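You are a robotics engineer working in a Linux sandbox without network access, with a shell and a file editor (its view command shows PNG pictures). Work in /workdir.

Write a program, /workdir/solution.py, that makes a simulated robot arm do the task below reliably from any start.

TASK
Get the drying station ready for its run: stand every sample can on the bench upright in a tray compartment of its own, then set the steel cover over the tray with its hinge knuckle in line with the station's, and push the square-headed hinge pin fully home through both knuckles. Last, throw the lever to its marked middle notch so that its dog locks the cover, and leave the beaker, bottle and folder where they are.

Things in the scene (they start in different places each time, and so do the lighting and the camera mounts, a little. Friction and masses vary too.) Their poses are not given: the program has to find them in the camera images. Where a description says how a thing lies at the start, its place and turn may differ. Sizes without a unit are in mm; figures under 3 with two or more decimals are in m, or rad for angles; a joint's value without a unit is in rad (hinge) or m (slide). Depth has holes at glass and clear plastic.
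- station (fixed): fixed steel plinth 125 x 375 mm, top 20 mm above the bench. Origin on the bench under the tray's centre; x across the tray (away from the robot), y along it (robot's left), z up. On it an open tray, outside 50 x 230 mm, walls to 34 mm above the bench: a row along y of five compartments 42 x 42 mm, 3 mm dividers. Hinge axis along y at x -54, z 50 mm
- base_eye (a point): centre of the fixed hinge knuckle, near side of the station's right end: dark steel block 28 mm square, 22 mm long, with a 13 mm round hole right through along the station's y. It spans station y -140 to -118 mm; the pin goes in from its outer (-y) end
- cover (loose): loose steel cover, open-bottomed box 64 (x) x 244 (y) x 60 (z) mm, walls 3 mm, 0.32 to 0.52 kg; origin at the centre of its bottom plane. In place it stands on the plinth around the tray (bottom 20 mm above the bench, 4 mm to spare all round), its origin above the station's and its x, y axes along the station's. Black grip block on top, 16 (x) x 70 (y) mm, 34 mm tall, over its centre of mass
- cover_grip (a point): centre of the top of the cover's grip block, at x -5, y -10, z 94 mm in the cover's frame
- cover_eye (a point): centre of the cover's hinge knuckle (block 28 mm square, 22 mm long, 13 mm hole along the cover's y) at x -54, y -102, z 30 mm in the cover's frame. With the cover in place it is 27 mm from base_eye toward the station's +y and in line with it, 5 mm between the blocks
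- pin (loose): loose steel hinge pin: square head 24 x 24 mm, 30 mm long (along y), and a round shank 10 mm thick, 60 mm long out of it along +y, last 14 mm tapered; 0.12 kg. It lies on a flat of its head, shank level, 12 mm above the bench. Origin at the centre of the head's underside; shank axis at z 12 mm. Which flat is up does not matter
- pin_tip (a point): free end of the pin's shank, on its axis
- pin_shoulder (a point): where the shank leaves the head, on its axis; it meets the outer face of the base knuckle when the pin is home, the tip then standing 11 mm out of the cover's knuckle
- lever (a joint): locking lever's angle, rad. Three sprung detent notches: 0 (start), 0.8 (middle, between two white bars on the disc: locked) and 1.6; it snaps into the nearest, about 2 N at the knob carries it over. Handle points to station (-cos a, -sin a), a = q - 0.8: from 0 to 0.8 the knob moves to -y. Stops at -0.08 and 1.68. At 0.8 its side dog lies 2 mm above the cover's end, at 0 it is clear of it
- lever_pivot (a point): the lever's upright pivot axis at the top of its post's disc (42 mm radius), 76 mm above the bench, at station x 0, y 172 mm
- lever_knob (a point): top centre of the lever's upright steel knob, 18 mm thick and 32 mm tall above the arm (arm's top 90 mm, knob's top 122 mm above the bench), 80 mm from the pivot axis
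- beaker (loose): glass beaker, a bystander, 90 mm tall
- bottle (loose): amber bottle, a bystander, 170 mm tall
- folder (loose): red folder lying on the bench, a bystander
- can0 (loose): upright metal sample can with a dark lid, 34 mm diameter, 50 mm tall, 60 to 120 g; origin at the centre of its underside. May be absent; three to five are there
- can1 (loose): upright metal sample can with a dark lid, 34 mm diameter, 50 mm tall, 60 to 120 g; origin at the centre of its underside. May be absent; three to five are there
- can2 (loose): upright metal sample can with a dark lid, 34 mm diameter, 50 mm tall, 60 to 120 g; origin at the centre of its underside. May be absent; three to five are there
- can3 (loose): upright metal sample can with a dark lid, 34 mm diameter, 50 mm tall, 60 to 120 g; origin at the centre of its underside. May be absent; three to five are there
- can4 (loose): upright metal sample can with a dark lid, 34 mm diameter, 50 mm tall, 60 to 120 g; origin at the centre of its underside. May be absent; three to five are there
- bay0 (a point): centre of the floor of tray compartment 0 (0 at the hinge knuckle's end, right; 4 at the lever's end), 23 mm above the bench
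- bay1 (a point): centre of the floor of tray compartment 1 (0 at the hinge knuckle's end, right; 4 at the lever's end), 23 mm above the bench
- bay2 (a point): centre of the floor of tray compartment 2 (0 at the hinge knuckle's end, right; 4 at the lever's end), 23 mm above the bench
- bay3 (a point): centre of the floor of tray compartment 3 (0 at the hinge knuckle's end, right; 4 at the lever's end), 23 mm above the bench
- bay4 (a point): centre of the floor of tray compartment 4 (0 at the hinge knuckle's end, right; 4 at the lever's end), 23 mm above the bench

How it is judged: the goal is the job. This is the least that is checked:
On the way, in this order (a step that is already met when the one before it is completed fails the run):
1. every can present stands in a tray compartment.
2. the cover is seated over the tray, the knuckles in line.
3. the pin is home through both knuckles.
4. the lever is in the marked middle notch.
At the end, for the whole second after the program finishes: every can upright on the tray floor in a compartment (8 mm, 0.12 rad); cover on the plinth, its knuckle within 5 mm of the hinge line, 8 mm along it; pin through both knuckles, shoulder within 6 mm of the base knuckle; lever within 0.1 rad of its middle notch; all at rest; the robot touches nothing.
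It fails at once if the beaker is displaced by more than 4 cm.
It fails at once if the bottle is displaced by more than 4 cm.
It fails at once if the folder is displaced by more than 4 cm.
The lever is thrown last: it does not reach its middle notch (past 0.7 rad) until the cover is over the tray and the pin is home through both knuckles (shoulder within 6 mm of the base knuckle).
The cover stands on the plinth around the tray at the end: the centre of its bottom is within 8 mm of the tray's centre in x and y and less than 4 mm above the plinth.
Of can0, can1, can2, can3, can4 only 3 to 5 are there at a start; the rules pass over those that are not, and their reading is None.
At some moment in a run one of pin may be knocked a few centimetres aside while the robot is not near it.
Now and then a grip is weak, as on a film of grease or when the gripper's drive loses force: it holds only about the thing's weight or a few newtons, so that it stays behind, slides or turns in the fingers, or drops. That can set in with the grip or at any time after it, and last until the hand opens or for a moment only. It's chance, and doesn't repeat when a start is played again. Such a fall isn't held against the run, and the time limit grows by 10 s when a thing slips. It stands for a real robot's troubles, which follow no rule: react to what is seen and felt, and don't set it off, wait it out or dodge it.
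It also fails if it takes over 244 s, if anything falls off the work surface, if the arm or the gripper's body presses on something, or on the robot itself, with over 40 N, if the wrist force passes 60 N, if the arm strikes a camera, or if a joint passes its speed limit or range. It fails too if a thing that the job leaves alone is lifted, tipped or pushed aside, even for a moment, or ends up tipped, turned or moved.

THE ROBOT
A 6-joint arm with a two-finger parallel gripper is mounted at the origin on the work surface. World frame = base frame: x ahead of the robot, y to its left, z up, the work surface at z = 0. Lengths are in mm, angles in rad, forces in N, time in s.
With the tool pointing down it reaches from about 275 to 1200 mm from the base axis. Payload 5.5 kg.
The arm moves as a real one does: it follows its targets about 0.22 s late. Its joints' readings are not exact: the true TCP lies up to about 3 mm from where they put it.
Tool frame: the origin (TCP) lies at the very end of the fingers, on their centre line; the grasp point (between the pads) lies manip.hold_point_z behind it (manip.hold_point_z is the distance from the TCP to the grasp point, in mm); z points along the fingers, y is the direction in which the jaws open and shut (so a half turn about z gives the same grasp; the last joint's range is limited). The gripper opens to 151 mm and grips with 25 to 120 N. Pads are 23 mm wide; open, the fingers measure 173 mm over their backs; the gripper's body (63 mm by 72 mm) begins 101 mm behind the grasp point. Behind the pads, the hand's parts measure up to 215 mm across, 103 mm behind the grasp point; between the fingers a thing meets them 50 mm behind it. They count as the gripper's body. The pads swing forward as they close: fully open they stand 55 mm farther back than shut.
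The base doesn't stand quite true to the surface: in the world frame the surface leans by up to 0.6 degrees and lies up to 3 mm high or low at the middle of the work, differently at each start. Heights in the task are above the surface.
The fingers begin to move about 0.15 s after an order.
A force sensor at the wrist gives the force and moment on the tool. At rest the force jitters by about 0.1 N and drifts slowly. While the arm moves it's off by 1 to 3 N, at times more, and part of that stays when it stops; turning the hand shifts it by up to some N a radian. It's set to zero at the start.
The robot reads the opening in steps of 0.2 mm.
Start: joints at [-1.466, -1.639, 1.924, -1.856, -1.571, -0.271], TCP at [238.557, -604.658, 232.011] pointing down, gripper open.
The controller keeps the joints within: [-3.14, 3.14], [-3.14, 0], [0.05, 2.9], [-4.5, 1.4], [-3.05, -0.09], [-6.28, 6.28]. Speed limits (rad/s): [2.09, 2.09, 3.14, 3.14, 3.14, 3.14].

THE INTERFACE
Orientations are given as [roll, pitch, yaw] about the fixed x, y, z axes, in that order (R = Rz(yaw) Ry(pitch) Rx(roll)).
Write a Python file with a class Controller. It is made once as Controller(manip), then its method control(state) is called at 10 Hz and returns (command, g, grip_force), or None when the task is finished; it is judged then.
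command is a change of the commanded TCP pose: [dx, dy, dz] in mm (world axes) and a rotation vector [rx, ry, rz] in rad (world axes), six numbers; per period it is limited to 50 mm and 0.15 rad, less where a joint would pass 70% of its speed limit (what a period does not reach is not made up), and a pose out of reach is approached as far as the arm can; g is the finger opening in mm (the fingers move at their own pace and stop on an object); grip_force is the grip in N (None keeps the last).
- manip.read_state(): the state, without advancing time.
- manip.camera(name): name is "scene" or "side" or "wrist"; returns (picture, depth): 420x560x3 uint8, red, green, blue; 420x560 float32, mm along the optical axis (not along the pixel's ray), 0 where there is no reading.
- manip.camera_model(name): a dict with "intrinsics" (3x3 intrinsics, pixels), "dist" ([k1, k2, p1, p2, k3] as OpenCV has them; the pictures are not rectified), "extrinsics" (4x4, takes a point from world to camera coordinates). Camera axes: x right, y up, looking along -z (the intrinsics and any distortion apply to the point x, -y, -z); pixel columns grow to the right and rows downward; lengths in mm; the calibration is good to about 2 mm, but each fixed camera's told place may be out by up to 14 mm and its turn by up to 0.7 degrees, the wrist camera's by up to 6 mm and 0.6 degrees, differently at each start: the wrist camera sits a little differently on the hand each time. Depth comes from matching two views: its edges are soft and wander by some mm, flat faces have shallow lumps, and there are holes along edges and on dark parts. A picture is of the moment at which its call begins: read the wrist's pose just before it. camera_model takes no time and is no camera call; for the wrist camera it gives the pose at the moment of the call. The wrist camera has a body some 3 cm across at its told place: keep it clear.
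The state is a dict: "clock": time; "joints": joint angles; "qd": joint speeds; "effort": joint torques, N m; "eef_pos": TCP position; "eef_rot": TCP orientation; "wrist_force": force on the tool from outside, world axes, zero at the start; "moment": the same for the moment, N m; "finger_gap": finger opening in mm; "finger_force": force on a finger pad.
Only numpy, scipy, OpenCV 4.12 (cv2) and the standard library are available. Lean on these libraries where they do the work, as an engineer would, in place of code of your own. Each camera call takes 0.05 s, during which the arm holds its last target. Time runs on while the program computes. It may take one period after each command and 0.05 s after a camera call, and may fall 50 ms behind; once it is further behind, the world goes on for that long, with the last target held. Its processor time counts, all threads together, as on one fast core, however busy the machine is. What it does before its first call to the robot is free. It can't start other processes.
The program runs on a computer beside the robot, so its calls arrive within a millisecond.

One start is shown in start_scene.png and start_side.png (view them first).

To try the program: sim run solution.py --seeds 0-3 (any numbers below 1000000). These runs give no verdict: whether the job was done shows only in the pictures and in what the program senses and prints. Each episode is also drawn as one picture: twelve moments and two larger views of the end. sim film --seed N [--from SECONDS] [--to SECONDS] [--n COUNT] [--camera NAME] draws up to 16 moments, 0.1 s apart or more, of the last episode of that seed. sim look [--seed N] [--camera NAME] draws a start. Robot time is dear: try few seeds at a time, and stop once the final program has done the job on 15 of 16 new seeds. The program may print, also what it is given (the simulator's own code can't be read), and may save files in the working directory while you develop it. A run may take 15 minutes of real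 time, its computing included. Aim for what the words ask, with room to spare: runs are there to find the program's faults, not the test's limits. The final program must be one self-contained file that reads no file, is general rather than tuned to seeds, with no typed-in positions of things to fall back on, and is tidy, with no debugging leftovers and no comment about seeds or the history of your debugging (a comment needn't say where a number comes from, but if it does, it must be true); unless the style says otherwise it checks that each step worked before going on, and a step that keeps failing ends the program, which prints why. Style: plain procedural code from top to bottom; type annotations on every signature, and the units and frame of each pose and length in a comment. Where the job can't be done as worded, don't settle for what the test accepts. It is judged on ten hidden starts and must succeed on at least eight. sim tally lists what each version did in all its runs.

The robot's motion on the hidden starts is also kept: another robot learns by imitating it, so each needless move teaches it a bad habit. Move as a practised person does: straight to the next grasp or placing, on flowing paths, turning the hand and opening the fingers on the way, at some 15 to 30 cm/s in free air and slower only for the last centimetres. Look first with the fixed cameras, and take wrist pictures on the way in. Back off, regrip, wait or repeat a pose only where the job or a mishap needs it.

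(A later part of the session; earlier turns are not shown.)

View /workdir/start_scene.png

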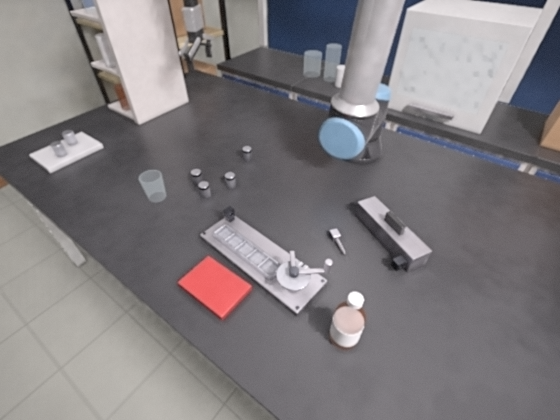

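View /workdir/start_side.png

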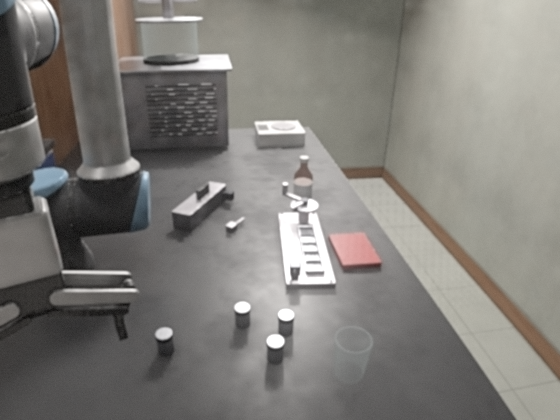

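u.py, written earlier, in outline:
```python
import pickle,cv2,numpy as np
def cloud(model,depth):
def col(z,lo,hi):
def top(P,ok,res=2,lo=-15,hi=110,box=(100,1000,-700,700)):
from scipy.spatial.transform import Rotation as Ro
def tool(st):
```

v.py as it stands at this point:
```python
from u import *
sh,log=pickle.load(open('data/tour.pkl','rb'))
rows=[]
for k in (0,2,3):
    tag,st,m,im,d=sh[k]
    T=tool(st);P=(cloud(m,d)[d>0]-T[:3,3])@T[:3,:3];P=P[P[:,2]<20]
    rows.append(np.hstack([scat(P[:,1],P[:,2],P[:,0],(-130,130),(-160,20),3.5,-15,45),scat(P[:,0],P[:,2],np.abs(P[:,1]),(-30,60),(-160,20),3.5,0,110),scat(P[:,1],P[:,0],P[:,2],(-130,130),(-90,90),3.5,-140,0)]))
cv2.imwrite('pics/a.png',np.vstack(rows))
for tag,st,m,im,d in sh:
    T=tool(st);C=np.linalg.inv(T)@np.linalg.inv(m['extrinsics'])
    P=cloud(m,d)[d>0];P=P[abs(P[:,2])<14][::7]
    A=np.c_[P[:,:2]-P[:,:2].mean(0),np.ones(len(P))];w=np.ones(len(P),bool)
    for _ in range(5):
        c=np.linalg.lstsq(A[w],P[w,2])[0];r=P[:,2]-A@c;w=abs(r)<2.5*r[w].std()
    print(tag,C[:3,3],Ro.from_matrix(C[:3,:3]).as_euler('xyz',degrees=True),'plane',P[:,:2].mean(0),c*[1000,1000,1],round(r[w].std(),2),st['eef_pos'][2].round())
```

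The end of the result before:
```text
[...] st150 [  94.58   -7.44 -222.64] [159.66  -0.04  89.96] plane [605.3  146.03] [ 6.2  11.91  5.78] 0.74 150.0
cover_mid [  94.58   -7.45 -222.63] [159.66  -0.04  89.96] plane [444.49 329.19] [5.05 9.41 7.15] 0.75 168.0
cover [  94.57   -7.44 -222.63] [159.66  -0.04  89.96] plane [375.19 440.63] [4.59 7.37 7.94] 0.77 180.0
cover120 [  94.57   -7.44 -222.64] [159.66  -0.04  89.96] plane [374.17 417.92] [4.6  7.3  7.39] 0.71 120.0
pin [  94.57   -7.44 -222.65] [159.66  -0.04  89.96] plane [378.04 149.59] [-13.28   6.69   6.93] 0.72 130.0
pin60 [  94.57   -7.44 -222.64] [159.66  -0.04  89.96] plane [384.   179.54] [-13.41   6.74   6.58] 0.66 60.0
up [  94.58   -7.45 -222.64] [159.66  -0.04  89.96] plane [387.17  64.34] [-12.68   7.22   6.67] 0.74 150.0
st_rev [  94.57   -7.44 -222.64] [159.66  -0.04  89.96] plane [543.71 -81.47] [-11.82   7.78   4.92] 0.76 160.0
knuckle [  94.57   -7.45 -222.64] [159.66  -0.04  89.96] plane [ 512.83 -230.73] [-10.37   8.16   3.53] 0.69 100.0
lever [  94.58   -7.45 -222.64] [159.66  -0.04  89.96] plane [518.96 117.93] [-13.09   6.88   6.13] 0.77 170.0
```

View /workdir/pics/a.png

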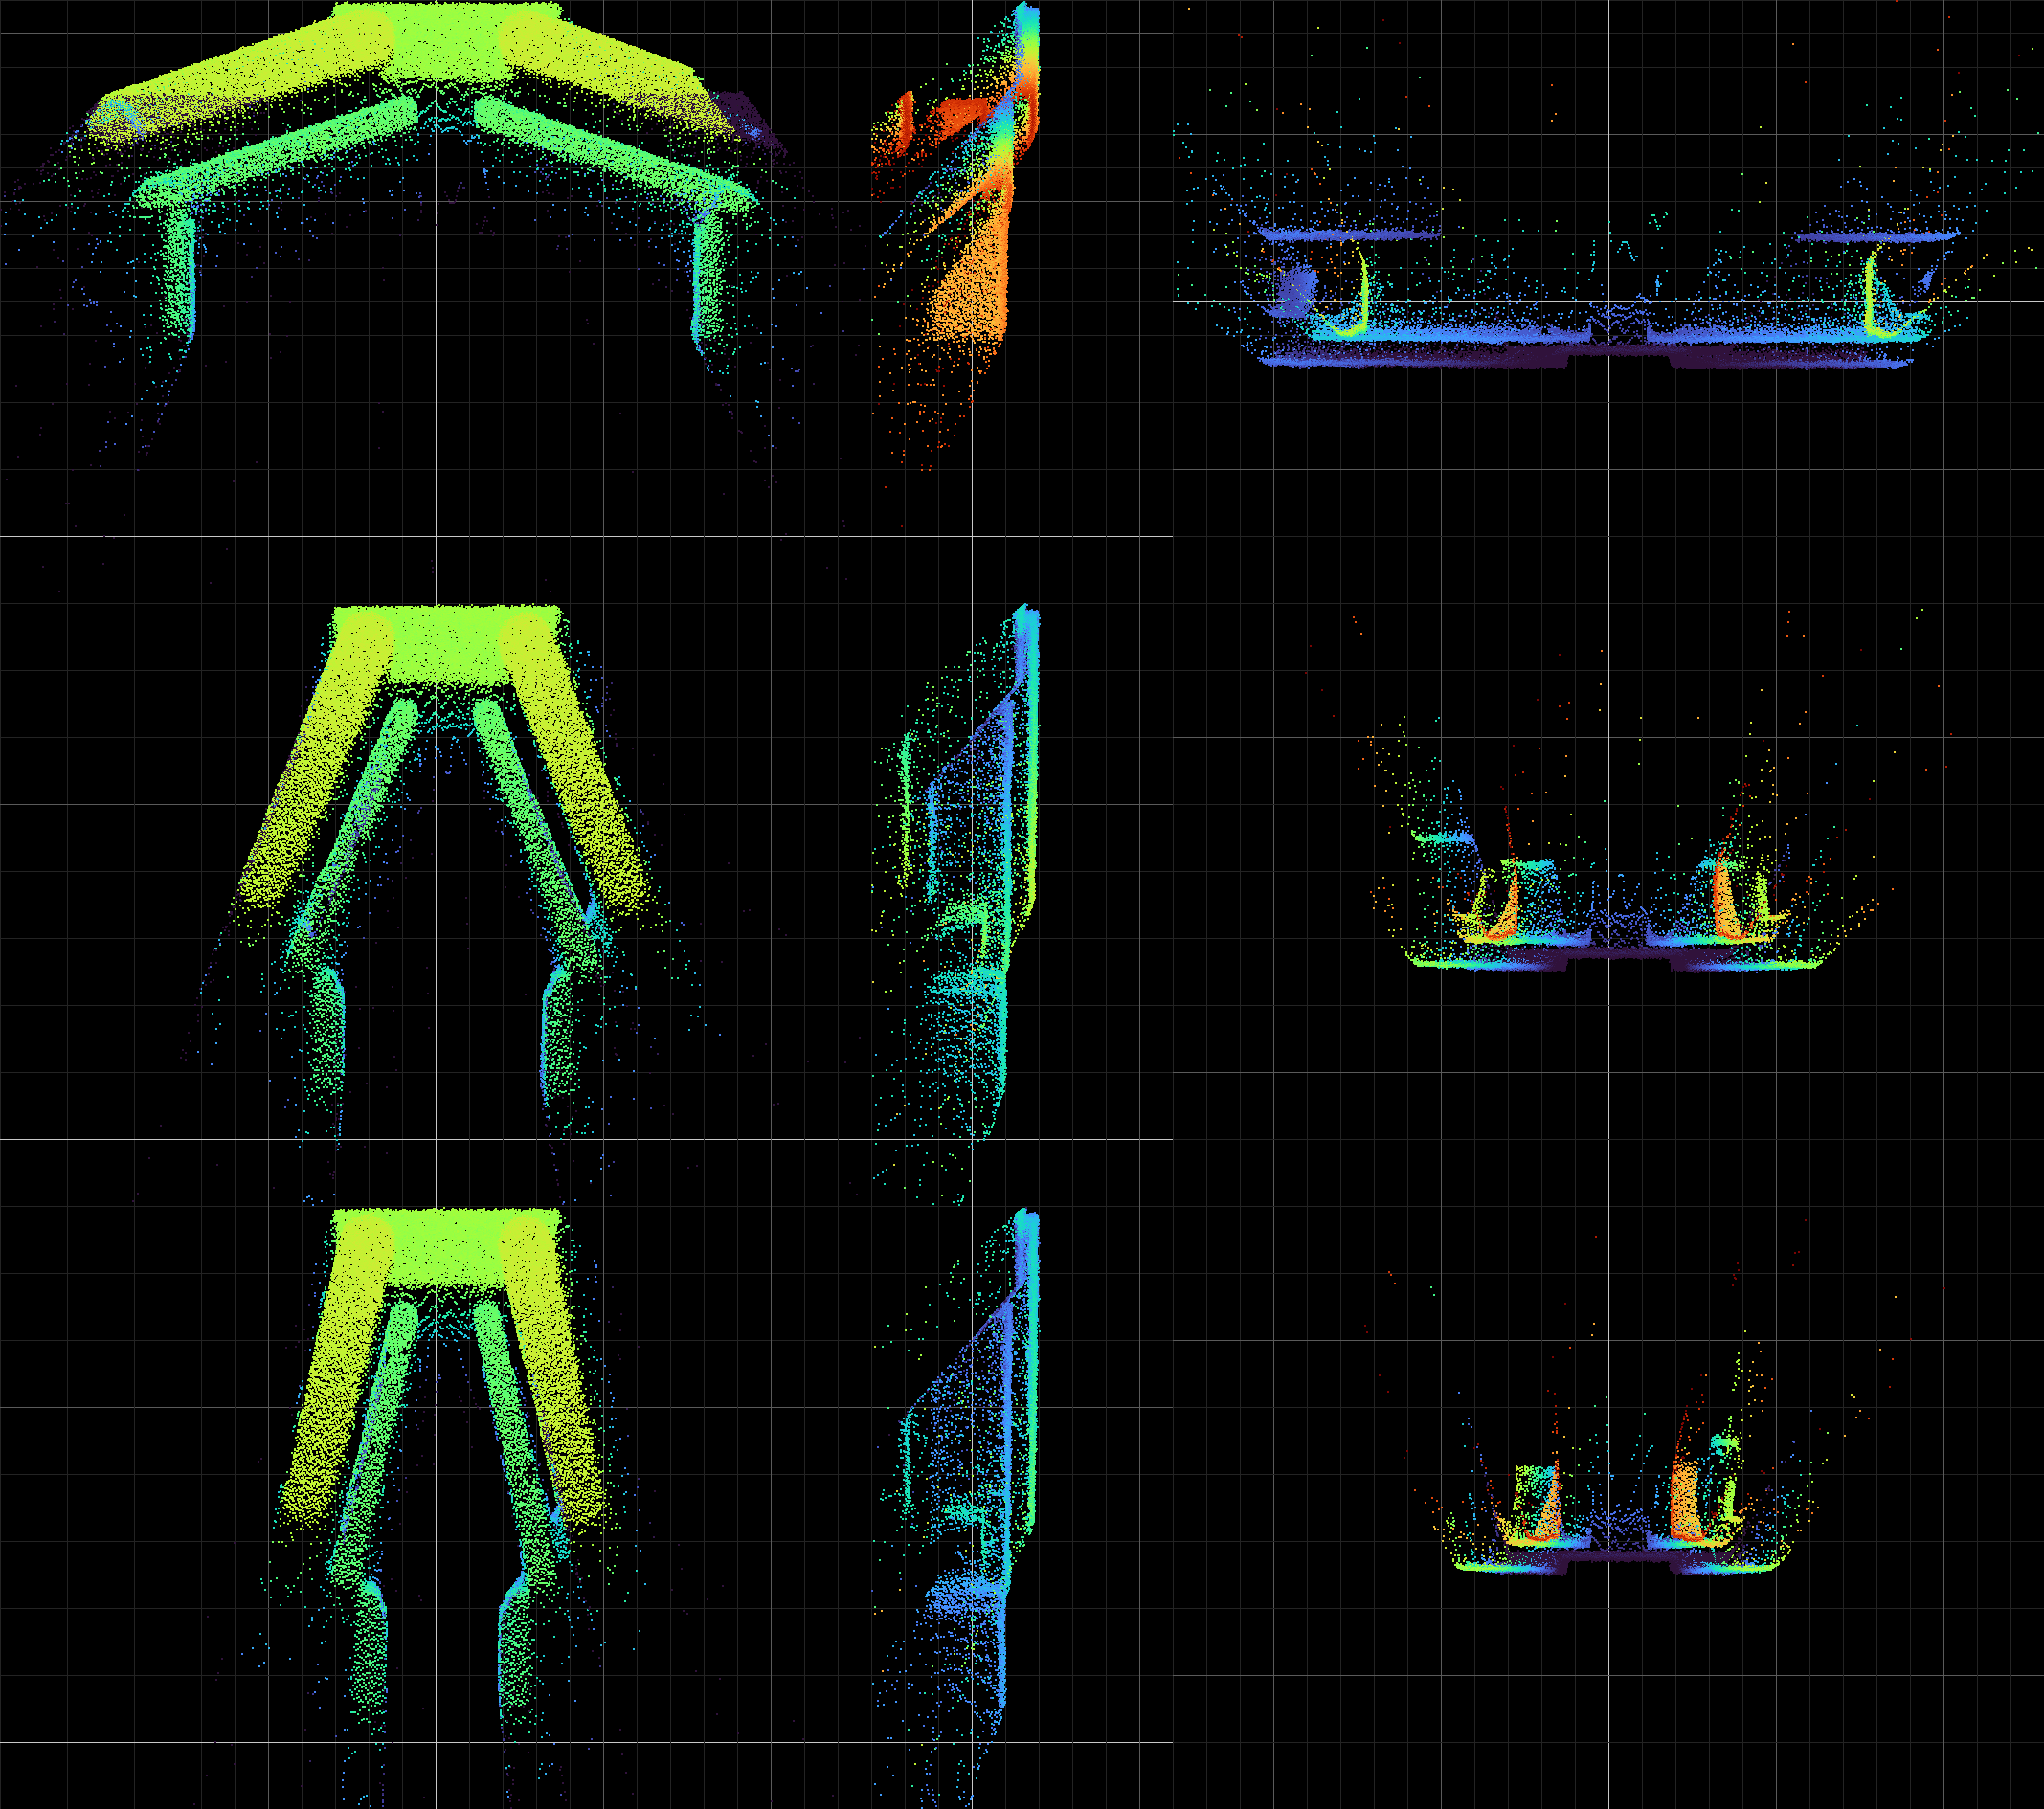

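```bash
cd /workdir; cat > v.py <<'E'
from u import *
out=[]
for i in range(12):
  d=pickle.load(open(f'data/start{i}.pkl','rb'))
  for c in ('wrist','wrist2'):
    m,im,dep=d[c];T=tool(d['st']);P0=(cloud(m,dep)[dep>0]-T[:3,3])@T[:3,:3];B=P0[abs(P0[:,2]-232)<14][::9];P0=P0[P0[:,2]<-40]
    P=P0.copy();X=np.eye(4)
    for it,tol in enumerate((7,3,1.5,1.2,1.2)):
        x,y,z=P.T;ay=abs(y)
        link=z-0.345*ay
        plate=(abs(x-19.5)<tol)&(ay>30)&(ay<85)&(abs(link+160)<14)
        pad=(abs(ay-75.3)<tol)&(z>-88)&(z<-64)&(abs(x)<7)
        rows=[];rhs=[]
        def add(sel,n,r):
            n=np.broadcast_to(n,(sel.sum(),3));A=np.c_[n,np.cross(P[sel],n)];rows.append(A/np.sqrt(sel.sum()));rhs.append(-r/np.sqrt(sel.sum()))
        add(plate,[1.,0,0],x[plate]-19.5)
        for s in(1,-1):
            q=pad&(y*s>0);add(q,[0,1.,0],y[q]-s*75.3)
            q=plate&(y*s>0)&(ay>40)&(ay<70);mid=np.percentile(link[q],[3,97]).mean()
            add(q,[0,-s*.345,1],np.full(q.sum(),mid+160))
        rows.append(np.c_[np.zeros((3,3)),np.eye(3)*3]);rhs.append(-3*Ro.from_matrix(X[:3,:3]).as_rotvec())
        e=np.linalg.lstsq(np.vstack(rows),np.hstack(rhs))[0]
        D=np.eye(4);D[:3,:3]=Ro.from_rotvec(e[3:]).as_matrix();D[:3,3]=e[:3];X=D@X;P=P0@X[:3,:3].T+X[:3,3]
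    x,y,z=P.T;ay=abs(y)
    front=(ay>78)&(ay<81)&(z>-88)&(z<-66)&(x>6)
    inner=(ay>25)&(ay<70)&(abs(x-12)<2.5)&(z-.345*ay>-140)
    body=(ay<10)&(z<-142)
    c_=np.linalg.lstsq(np.c_[B[:,:2],np.ones(len(B))],B[:,2])[0]
    r=np.r_[X[:3,3],Ro.from_matrix(X[:3,:3]).as_rotvec()*1000,np.median(x[front]),np.median(x[inner]),np.median(x[body]),np.median(y[pad&(y>0)])-np.median(y[pad&(y<0)]),c_*[1000,1000,1]];out.append(r)
    print(i,r,np.percentile(link[q],[3,97]))
print(np.mean(out,0),np.std(out,0))
cv2.imwrite('pics/a.png',np.hstack([scat(ay,z,x,(0,130),(-170,-40),7,0,25),scat(x,z,ay,(-30,30),(-170,-40),7,0,110)]))
E
python3 v.py
```

View /workdir/pics/a.png

```text
0 [  1.23  -1.77  -2.4   -9.65  -0.55   3.04  10.75  12.05  15.7  150.27  10.4   15.51 230.23] [-168.03 -151.97]
0 [  0.99  -1.75  -2.45  -9.34  -2.25   3.15  10.61  12.    15.7  150.51  10.33  15.53 230.23] [-168.03 -151.93]
1 [  3.02  -1.95  -4.82   4.09   0.27  -2.52  10.79  12.06  15.62 150.65   9.25   4.55 238.23] [-167.99 -151.95]
1 [  3.19  -1.88  -4.84   4.07   1.43  -2.86  10.79  12.06  15.59 150.6    9.21   4.48 238.24] [-168.04 -151.94]
2 [ -1.82  -0.53  -2.07  -6.05   1.69   1.12  10.6   12.02  15.66 150.91   5.4   19.93 238.05] [-167.99 -151.95]
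2 [ -1.78  -0.48  -2.09  -6.77   1.95   1.    10.66  12.03  15.64 150.94   5.38  19.83 238.04] [-168.03 -151.94]
3 [  1.39   3.59  -3.57  -3.43   3.69   3.69  10.63  12.07  15.63 151.23   8.6   -0.11 229.52] [-168.03 -151.97]
3 [  1.37   3.57  -3.52  -3.01   3.62   3.93  10.64  12.02  15.61 151.47   8.49  -0.18 229.52] [-167.98 -152.02]
4 [ -2.15  -0.49  -9.23  -2.82   1.89   5.65  10.52  11.93  15.67 150.79   6.67   1.6  230.89] [-168.12 -151.82]
4 [ -1.91  -0.58  -9.16  -3.23   3.88   6.1   10.66  12.02  15.64 150.84   6.8    1.65 230.88] [-168.07 -151.85]
5 [ -5.15  -2.23  -7.51   1.67   1.29  -4.09  10.63  11.97  15.61 150.94  11.29   7.06 241.97] [-168.08 -151.82]
5 [ -5.48  -2.3   -7.55   3.02  -1.22  -4.14  10.35  11.92  15.65 150.89  11.2    6.87 241.98] [-168.13 -151.82]
6 [ -1.8   -2.04  -0.24  -6.15  -0.5    3.26  10.38  12.01  15.69 150.87  10.27   2.56 224.65] [-167.95 -151.94]
6 [ -1.69  -2.11  -0.24  -5.48   0.17   3.26  10.51  12.02  15.69 150.8   10.38   2.56 224.68] [-167.98 -151.97]
7 [ -0.73   0.8   -3.18   2.02   4.99   7.16  10.51  11.98  15.67 151.16  15.25  11.09 237.83] [-168.01 -151.97]
7 [ -0.99   0.77  -3.23   1.62   3.21   7.15  10.49  11.92  15.67 151.13  15.28  11.02 237.83] [-168.01 -151.95]
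8 [  0.05   0.86  -3.33   2.99  -0.97  -3.57  10.38  12.02  15.69 151.41   5.8   -3.88 231.46] [-168.03 -151.93]
8 [ -0.01   0.81  -3.36   5.28  -1.3   -3.49  10.42  11.97  15.69 151.54   6.02  -3.77 231.46] [-168.01 -151.97]
9 [  2.09   3.66  -7.23  -7.06  -1.35   2.29  10.39  12.07  15.69 150.75   9.73   5.61 233.99] [-168.   -151.91]
9 [  2.24   3.62  -7.18  -4.72  -0.15   2.34  10.43  12.05  15.63 150.77   9.84   5.58 233.98] [-167.99 -151.96]
10 [ -2.2   -3.05  -3.04  -2.97  -6.34   1.07  10.65  11.98  15.61 150.94  -3.82  -4.12 227.87] [-167.96 -151.96]
10 [ -2.34  -3.12  -3.1   -2.38  -7.37   1.01  10.59  11.95  15.62 150.9   -3.81  -4.15 227.85] [-168.01 -151.94]
11 [  3.14  -3.12  -6.24   7.3   -2.43   1.36  10.22  11.97  15.65 150.7    1.55  -0.68 236.82] [-168.02 -151.94]
11 [  3.42  -2.98  -6.16   5.1   -0.53   1.27  10.32  11.98  15.67 150.82   1.57  -0.62 236.81] [-167.9  -152.04]
[ -0.25  -0.53  -4.41  -1.5    0.13   1.55  10.54  12.    15.65 150.91   7.54   4.91 233.46] [2.45 2.23 2.51 4.88 2.91 3.39 0.15 0.04 0.03 0.29 4.75 7.13 4.94]
```

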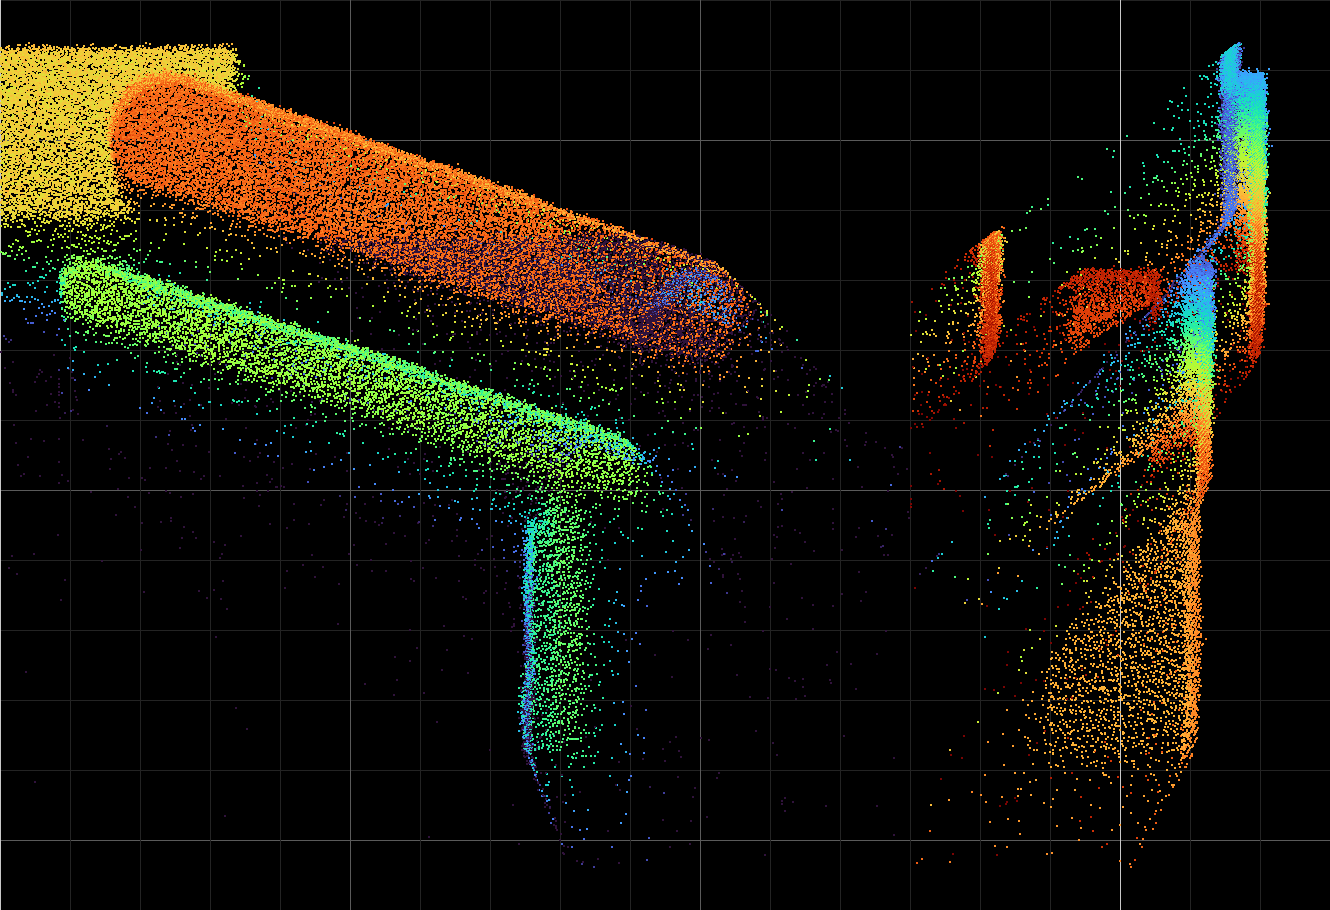

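```bash
cd /workdir; cat > v.py <<'E'
from u import *
sh,log=pickle.load(open('data/tour.pkl','rb'))
X=np.eye(4);X[:3,:3]=Ro.from_rotvec([-9.5e-3,-1.5e-3,3.1e-3]).as_matrix();X[:3,3]=[1.1,-1.76,2]
def pts(k):
    tag,st,m,im,d=sh[k];T=tool(st);W=T@X@np.linalg.inv(T)
    P=cloud(m,d)[d>0]@W[:3,:3].T+W[:3,3];C=im[d>0]
    t=(P-T[:3,3])@T[:3,:3];ok=~((t[:,2]<8)&(abs(t[:,0])<45)&(abs(t[:,1])<80));P=P[ok]
    B=P[abs(P[:,2])<14][::7];A=np.c_[B[:,:2],np.ones(len(B))];w=np.ones(len(B),bool)
    for _ in range(5):
        c=np.linalg.lstsq(A[w],B[w,2])[0];r=B[:,2]-A@c;w=abs(r)<2.5*r[w].std()
    print(tag,c*[1000,1000,1])
    P[:,2]-=P[:,:2]@c[:2]+c[2];return P
tags=[s[0] for s in sh]
def loc(P,x,y,a):
    Q=P-[x,y,0];c,s=np.cos(a),np.sin(a);return np.c_[Q[:,0]*c+Q[:,1]*s,-Q[:,0]*s+Q[:,1]*c,Q[:,2]]
ims=[]
for group in (['st200_mid','st150','st110','cover_mid'],['lever','st_rev','knuckle','up']):
    Q=loc(np.vstack([pts(tags.index(t)) for t in group]),629,-3,-.14)
    ims.append(scat(Q[:,1],Q[:,0],Q[:,2],(-170,260),(-100,70),4,-5,125))
Q=Q[(abs(Q[:,0]+15)<70)]
ims.append(scat(Q[:,1],-Q[:,2],Q[:,0],(-170,260),(-135,10),4,-80,50))
cv2.imwrite('pics/a.png',np.vstack(ims))
E
python3 v.py
```

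View /workdir/pics/a.png

```text
st200_mid [-1.7  14.41  4.94]
st150 [-3.21 13.35  3.8 ]
st110 [-2.6  13.75  4.02]
cover_mid [-4.23 12.03  3.28]
lever [-3.58  5.38  5.02]
st_rev [-2.31  6.31  4.23]
knuckle [-0.85  6.59  3.25]
up [-3.18  5.72  4.99]
```

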